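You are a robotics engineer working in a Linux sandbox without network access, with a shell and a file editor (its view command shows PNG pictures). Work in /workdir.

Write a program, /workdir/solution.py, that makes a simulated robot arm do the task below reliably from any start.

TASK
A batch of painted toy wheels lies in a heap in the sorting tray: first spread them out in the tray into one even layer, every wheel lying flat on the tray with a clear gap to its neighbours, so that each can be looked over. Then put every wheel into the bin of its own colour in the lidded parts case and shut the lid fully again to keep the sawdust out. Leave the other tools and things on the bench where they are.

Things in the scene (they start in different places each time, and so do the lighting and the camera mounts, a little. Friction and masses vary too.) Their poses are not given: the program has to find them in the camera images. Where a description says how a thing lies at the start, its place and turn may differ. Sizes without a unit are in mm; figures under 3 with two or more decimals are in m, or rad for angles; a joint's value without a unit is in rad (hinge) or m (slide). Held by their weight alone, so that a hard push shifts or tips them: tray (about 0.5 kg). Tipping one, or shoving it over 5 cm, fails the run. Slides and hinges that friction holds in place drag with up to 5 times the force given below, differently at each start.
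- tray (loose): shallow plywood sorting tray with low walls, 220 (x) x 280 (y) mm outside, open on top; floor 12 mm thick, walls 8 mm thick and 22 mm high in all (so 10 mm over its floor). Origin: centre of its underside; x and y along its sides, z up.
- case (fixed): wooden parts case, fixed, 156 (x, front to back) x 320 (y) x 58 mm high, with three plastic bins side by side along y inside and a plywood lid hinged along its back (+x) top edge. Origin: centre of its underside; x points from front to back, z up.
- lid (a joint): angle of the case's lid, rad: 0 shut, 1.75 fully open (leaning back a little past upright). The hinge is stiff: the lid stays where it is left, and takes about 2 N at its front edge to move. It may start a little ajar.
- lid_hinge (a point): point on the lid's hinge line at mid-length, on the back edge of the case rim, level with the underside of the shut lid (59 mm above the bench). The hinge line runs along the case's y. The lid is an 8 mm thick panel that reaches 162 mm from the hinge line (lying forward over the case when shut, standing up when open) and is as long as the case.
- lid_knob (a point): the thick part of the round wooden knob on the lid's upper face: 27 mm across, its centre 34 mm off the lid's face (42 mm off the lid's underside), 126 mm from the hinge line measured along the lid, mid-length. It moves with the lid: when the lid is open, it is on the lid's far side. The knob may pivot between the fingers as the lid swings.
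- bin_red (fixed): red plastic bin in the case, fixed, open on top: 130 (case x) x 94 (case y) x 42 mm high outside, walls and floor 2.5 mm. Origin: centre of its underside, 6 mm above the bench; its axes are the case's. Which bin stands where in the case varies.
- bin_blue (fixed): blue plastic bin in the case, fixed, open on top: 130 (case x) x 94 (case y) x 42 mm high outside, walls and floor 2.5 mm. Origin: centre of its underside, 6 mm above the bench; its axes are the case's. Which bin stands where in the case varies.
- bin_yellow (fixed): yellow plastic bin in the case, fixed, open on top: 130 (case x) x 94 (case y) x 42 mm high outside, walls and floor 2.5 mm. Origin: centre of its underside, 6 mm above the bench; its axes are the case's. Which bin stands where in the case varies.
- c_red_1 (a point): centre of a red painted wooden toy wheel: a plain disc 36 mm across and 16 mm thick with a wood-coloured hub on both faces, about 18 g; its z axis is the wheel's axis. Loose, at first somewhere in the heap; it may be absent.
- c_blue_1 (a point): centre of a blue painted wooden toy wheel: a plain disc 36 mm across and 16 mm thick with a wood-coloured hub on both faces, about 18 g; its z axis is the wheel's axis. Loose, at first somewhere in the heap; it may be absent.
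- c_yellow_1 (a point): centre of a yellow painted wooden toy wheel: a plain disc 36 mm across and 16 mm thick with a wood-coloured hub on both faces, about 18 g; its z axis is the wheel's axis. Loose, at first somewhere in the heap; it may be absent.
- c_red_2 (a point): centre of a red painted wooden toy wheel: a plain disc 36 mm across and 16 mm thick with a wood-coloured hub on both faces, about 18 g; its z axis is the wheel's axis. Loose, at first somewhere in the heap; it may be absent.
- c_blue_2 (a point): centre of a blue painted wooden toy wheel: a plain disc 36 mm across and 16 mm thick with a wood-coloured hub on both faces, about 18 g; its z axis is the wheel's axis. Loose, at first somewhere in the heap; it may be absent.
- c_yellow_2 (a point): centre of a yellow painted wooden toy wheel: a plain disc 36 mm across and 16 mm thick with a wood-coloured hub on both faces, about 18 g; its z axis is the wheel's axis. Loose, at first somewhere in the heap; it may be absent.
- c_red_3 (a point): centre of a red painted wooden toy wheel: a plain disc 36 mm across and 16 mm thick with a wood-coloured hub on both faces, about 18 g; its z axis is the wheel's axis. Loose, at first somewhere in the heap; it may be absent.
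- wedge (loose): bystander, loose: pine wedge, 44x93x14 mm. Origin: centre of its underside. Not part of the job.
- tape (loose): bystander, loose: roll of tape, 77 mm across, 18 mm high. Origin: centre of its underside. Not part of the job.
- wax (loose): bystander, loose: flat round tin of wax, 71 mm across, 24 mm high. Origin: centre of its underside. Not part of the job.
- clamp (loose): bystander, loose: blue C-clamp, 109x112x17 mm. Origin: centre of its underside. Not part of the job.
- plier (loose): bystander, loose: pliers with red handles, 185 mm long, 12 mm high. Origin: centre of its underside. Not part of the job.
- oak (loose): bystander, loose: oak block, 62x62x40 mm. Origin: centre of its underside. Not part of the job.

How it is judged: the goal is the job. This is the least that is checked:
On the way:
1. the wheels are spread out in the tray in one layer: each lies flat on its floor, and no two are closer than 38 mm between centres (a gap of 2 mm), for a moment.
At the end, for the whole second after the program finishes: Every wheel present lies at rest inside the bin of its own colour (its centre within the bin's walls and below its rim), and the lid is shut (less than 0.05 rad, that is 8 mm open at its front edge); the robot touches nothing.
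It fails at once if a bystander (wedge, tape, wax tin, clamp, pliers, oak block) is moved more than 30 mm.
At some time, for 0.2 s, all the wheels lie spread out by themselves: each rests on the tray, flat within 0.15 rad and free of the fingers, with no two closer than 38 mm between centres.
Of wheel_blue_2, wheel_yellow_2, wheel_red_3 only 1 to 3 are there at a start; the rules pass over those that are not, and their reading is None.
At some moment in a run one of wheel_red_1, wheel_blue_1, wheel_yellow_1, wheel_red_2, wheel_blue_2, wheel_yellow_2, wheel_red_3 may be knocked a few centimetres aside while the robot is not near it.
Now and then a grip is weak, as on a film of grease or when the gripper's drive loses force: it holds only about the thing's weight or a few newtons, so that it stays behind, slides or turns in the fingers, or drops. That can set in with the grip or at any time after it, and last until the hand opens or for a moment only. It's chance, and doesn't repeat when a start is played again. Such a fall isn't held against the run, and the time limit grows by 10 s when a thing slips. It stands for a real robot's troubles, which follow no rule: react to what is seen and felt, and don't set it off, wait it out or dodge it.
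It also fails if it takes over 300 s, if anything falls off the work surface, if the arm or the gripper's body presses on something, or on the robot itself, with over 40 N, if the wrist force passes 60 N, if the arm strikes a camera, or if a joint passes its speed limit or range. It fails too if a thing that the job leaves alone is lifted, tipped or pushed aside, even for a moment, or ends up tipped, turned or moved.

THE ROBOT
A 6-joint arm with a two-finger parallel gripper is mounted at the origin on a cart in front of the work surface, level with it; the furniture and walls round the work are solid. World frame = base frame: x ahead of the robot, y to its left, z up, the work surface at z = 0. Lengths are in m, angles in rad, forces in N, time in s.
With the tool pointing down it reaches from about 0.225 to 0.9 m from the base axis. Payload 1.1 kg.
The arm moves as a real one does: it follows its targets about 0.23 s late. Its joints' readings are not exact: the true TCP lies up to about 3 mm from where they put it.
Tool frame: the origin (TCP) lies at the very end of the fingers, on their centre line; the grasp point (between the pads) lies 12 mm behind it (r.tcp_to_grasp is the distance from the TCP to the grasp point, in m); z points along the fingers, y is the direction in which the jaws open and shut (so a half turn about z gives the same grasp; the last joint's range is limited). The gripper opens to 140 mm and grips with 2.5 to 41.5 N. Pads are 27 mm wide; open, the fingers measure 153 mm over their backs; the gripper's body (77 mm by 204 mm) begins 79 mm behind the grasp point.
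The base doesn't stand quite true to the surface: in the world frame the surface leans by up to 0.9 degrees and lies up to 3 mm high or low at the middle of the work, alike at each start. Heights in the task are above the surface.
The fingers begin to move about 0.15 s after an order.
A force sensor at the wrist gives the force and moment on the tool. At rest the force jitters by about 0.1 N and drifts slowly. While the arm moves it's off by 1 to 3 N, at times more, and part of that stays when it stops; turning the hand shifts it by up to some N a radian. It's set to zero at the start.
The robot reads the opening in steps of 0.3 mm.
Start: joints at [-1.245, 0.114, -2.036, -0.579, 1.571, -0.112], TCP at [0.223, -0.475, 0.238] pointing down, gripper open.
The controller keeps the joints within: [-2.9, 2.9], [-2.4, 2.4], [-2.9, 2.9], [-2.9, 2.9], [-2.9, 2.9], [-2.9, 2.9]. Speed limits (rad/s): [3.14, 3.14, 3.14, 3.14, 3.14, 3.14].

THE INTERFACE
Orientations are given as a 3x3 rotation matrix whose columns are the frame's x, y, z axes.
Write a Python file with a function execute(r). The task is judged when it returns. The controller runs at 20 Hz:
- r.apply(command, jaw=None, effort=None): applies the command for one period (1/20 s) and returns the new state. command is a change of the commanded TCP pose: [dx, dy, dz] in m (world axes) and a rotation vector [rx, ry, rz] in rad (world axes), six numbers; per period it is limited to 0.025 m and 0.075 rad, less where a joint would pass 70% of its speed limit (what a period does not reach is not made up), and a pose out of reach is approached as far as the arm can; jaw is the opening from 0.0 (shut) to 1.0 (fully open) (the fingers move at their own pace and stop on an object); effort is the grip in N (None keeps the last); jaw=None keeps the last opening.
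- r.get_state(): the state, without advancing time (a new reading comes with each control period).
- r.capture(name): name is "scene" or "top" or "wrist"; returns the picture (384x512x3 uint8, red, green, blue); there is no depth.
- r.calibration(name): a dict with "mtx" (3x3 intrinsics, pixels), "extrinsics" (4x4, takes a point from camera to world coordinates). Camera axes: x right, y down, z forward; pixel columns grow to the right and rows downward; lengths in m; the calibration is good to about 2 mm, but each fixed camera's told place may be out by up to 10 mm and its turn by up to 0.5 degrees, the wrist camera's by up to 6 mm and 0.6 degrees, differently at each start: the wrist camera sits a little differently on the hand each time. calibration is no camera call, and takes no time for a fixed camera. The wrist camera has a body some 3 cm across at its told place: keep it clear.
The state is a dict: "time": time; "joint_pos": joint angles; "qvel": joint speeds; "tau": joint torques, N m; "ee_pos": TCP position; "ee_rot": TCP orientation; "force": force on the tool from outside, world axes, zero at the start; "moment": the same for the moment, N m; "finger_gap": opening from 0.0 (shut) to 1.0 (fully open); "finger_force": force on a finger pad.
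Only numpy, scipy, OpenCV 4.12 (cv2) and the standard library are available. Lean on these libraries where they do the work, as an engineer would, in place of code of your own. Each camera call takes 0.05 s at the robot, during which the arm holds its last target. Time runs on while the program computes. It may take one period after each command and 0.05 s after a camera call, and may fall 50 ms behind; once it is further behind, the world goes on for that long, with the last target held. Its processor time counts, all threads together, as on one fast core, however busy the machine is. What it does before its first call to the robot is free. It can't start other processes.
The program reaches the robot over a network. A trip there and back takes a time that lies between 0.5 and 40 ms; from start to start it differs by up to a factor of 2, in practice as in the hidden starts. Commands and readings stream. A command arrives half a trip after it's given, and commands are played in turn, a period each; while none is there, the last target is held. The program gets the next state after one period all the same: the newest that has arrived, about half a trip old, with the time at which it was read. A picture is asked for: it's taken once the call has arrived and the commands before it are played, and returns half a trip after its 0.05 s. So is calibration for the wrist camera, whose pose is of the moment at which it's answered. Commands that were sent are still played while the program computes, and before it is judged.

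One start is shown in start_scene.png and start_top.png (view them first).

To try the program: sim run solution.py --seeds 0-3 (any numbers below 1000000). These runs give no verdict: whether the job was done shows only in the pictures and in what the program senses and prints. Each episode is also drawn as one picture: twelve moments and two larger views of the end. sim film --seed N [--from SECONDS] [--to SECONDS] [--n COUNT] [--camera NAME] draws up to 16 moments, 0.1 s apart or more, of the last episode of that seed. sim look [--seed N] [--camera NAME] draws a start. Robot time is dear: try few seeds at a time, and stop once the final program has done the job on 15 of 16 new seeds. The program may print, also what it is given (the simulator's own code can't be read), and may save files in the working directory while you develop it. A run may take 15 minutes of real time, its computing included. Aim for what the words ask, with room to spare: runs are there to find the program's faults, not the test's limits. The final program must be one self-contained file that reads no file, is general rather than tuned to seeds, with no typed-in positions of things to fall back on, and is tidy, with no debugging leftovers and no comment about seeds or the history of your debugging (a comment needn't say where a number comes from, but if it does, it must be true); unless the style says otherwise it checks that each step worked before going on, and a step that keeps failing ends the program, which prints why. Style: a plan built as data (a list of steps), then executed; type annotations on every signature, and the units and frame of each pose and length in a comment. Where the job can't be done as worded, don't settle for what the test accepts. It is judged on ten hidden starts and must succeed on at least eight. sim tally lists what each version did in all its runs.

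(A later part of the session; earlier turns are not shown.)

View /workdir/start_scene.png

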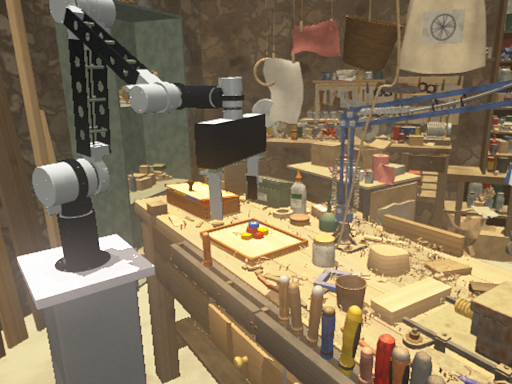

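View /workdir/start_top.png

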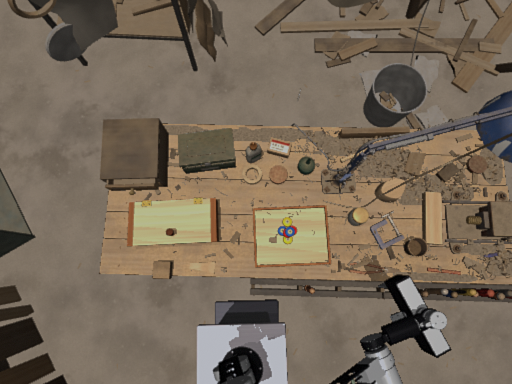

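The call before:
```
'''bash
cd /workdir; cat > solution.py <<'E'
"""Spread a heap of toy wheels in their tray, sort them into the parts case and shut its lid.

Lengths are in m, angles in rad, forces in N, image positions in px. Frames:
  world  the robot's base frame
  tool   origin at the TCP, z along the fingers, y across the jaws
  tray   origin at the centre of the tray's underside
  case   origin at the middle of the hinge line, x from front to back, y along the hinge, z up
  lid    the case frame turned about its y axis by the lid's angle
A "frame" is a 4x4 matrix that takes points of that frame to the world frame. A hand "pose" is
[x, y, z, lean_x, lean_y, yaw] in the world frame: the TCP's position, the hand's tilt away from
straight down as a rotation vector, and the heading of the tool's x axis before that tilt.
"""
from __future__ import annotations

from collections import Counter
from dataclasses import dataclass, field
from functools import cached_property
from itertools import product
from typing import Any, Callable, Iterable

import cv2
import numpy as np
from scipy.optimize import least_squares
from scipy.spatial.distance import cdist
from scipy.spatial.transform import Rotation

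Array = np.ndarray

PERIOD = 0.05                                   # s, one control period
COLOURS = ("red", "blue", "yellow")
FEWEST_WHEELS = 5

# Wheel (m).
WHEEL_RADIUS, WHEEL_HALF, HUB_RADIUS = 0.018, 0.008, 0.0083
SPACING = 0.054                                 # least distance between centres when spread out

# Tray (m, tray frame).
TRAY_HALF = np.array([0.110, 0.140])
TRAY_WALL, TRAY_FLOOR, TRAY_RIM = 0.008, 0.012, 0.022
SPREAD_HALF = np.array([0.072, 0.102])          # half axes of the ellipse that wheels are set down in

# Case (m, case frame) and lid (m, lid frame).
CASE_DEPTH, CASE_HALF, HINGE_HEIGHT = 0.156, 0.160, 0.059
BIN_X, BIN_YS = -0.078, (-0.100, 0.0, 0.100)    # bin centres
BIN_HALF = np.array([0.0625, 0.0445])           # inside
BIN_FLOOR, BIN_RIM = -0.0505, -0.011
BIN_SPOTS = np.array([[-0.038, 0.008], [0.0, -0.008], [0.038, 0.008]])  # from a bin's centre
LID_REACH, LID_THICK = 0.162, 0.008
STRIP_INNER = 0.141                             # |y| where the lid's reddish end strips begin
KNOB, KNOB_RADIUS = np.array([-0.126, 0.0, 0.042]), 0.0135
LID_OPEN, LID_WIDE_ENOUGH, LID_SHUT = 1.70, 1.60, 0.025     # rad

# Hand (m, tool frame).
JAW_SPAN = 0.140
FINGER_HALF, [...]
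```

View /workdir/m.png

```text
dat/p2_1799223862.160.pk
  fit dark [ 0.0008 -0.0028  0.0007 -0.0012 -0.0051 -0.0021] 1.0 0.03
  fit reddish [-0.0077 -0.0073 -0.0014 -0.0074 -0.0118  0.0118] 0.55 0.04
  fit reddish [0.142  0.3584 0.061  0.0212 0.2099] 0.64 0.07
(0.19, 0.5975112318992615)
    bf 0.7 [ 0.507  -0.1336  0.0588  0.0165 -0.0017  0.2112] 0.06
    bf 1.3 [ 0.5317 -0.1444  0.0208 -0.13   -0.8953 -1.5364] 1.46
    bf 1.3 [ 0.4967 -0.1622  0.028   1.2075 -0.2335 -2.8576] 2.41
    bf 1.3 [ 0.5122 -0.1466  0.0346  1.4909  0.9219 -4.2164] 3.43
0.13062095642089844 495
blue [-0.0121  0.0593  0.0529] 0.02
dat/p2_1799223862.481.pk
  fit dark [ 0.0054 -0.001  -0.0033  0.0069 -0.0006 -0.0025] 1.0 0.03
  fit reddish [ 0.0144  0.0018 -0.0005 -0.0006 -0.0111  0.0105] 0.87 0.03
  fit reddish [0.0658 0.3447 0.0593 0.0556 0.0142] 0.82 0.08
(0.009999999999999998, 1.282588243484497)
    bf 0.7 [ 0.4291 -0.0854  0.0263 -0.0025  0.0431 -0.0081] 0.09
    bf 0.7 [ 0.4723 -0.0894  0.0431 -0.0405 -0.0057  0.0091] 0.1
    bf 1.3 [ 0.4961 -0.091   0.0182 -0.0552 -1.1887 -1.2159] 1.53
    bf 1.3 [ 0.4585 -0.1095  0.0227  0.9814 -0.4402 -1.4291] 1.85
    bf 1.3 [ 0.4627 -0.0669  0.0224 -0.9973 -0.326  -1.3504] 1.72
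0.13541674613952637 588
red [-0.032   0.0146  0.0192] 0.04
red [0.012  0.0164 0.0355] 0.04
dat/p2_1799223863.137.pk
  fit dark [-0.0007 -0.0009 -0.0059 -0.0067  0.0005  0.0036] 0.99 0.03
  fit reddish [ 0.0138 -0.0043 -0.0014 -0.0019 -0.0095  0.0089] 0.67 0.03
  fit reddish [0.069  0.5466 0.0638 0.2509 0.1687] 0.82 0.06
(0.17500000000000002, 1.125374436378479)
    bf 0.7 [ 0.4709 -0.279   0.0278  0.0111 -0.0316 -0.1451] 0.09
    bf 0.7 [ 0.4616 -0.2299  0.0591  0.0159  0.0101  0.1385] 0.11
    bf 1.3 [ 0.4847 -0.2447  0.0198 -0.4022 -0.9804 -1.69  ] 1.51
    bf 1.3 [ 0.4606 -0.2104  0.0274 -1.3928  0.3259 -2.4981] 2.4
0.09224843978881836 528
yellow [ 0.0086 -0.0722  0.021 ] 0.03
blue [-0.0076 -0.0249  0.0526] 0.02
```

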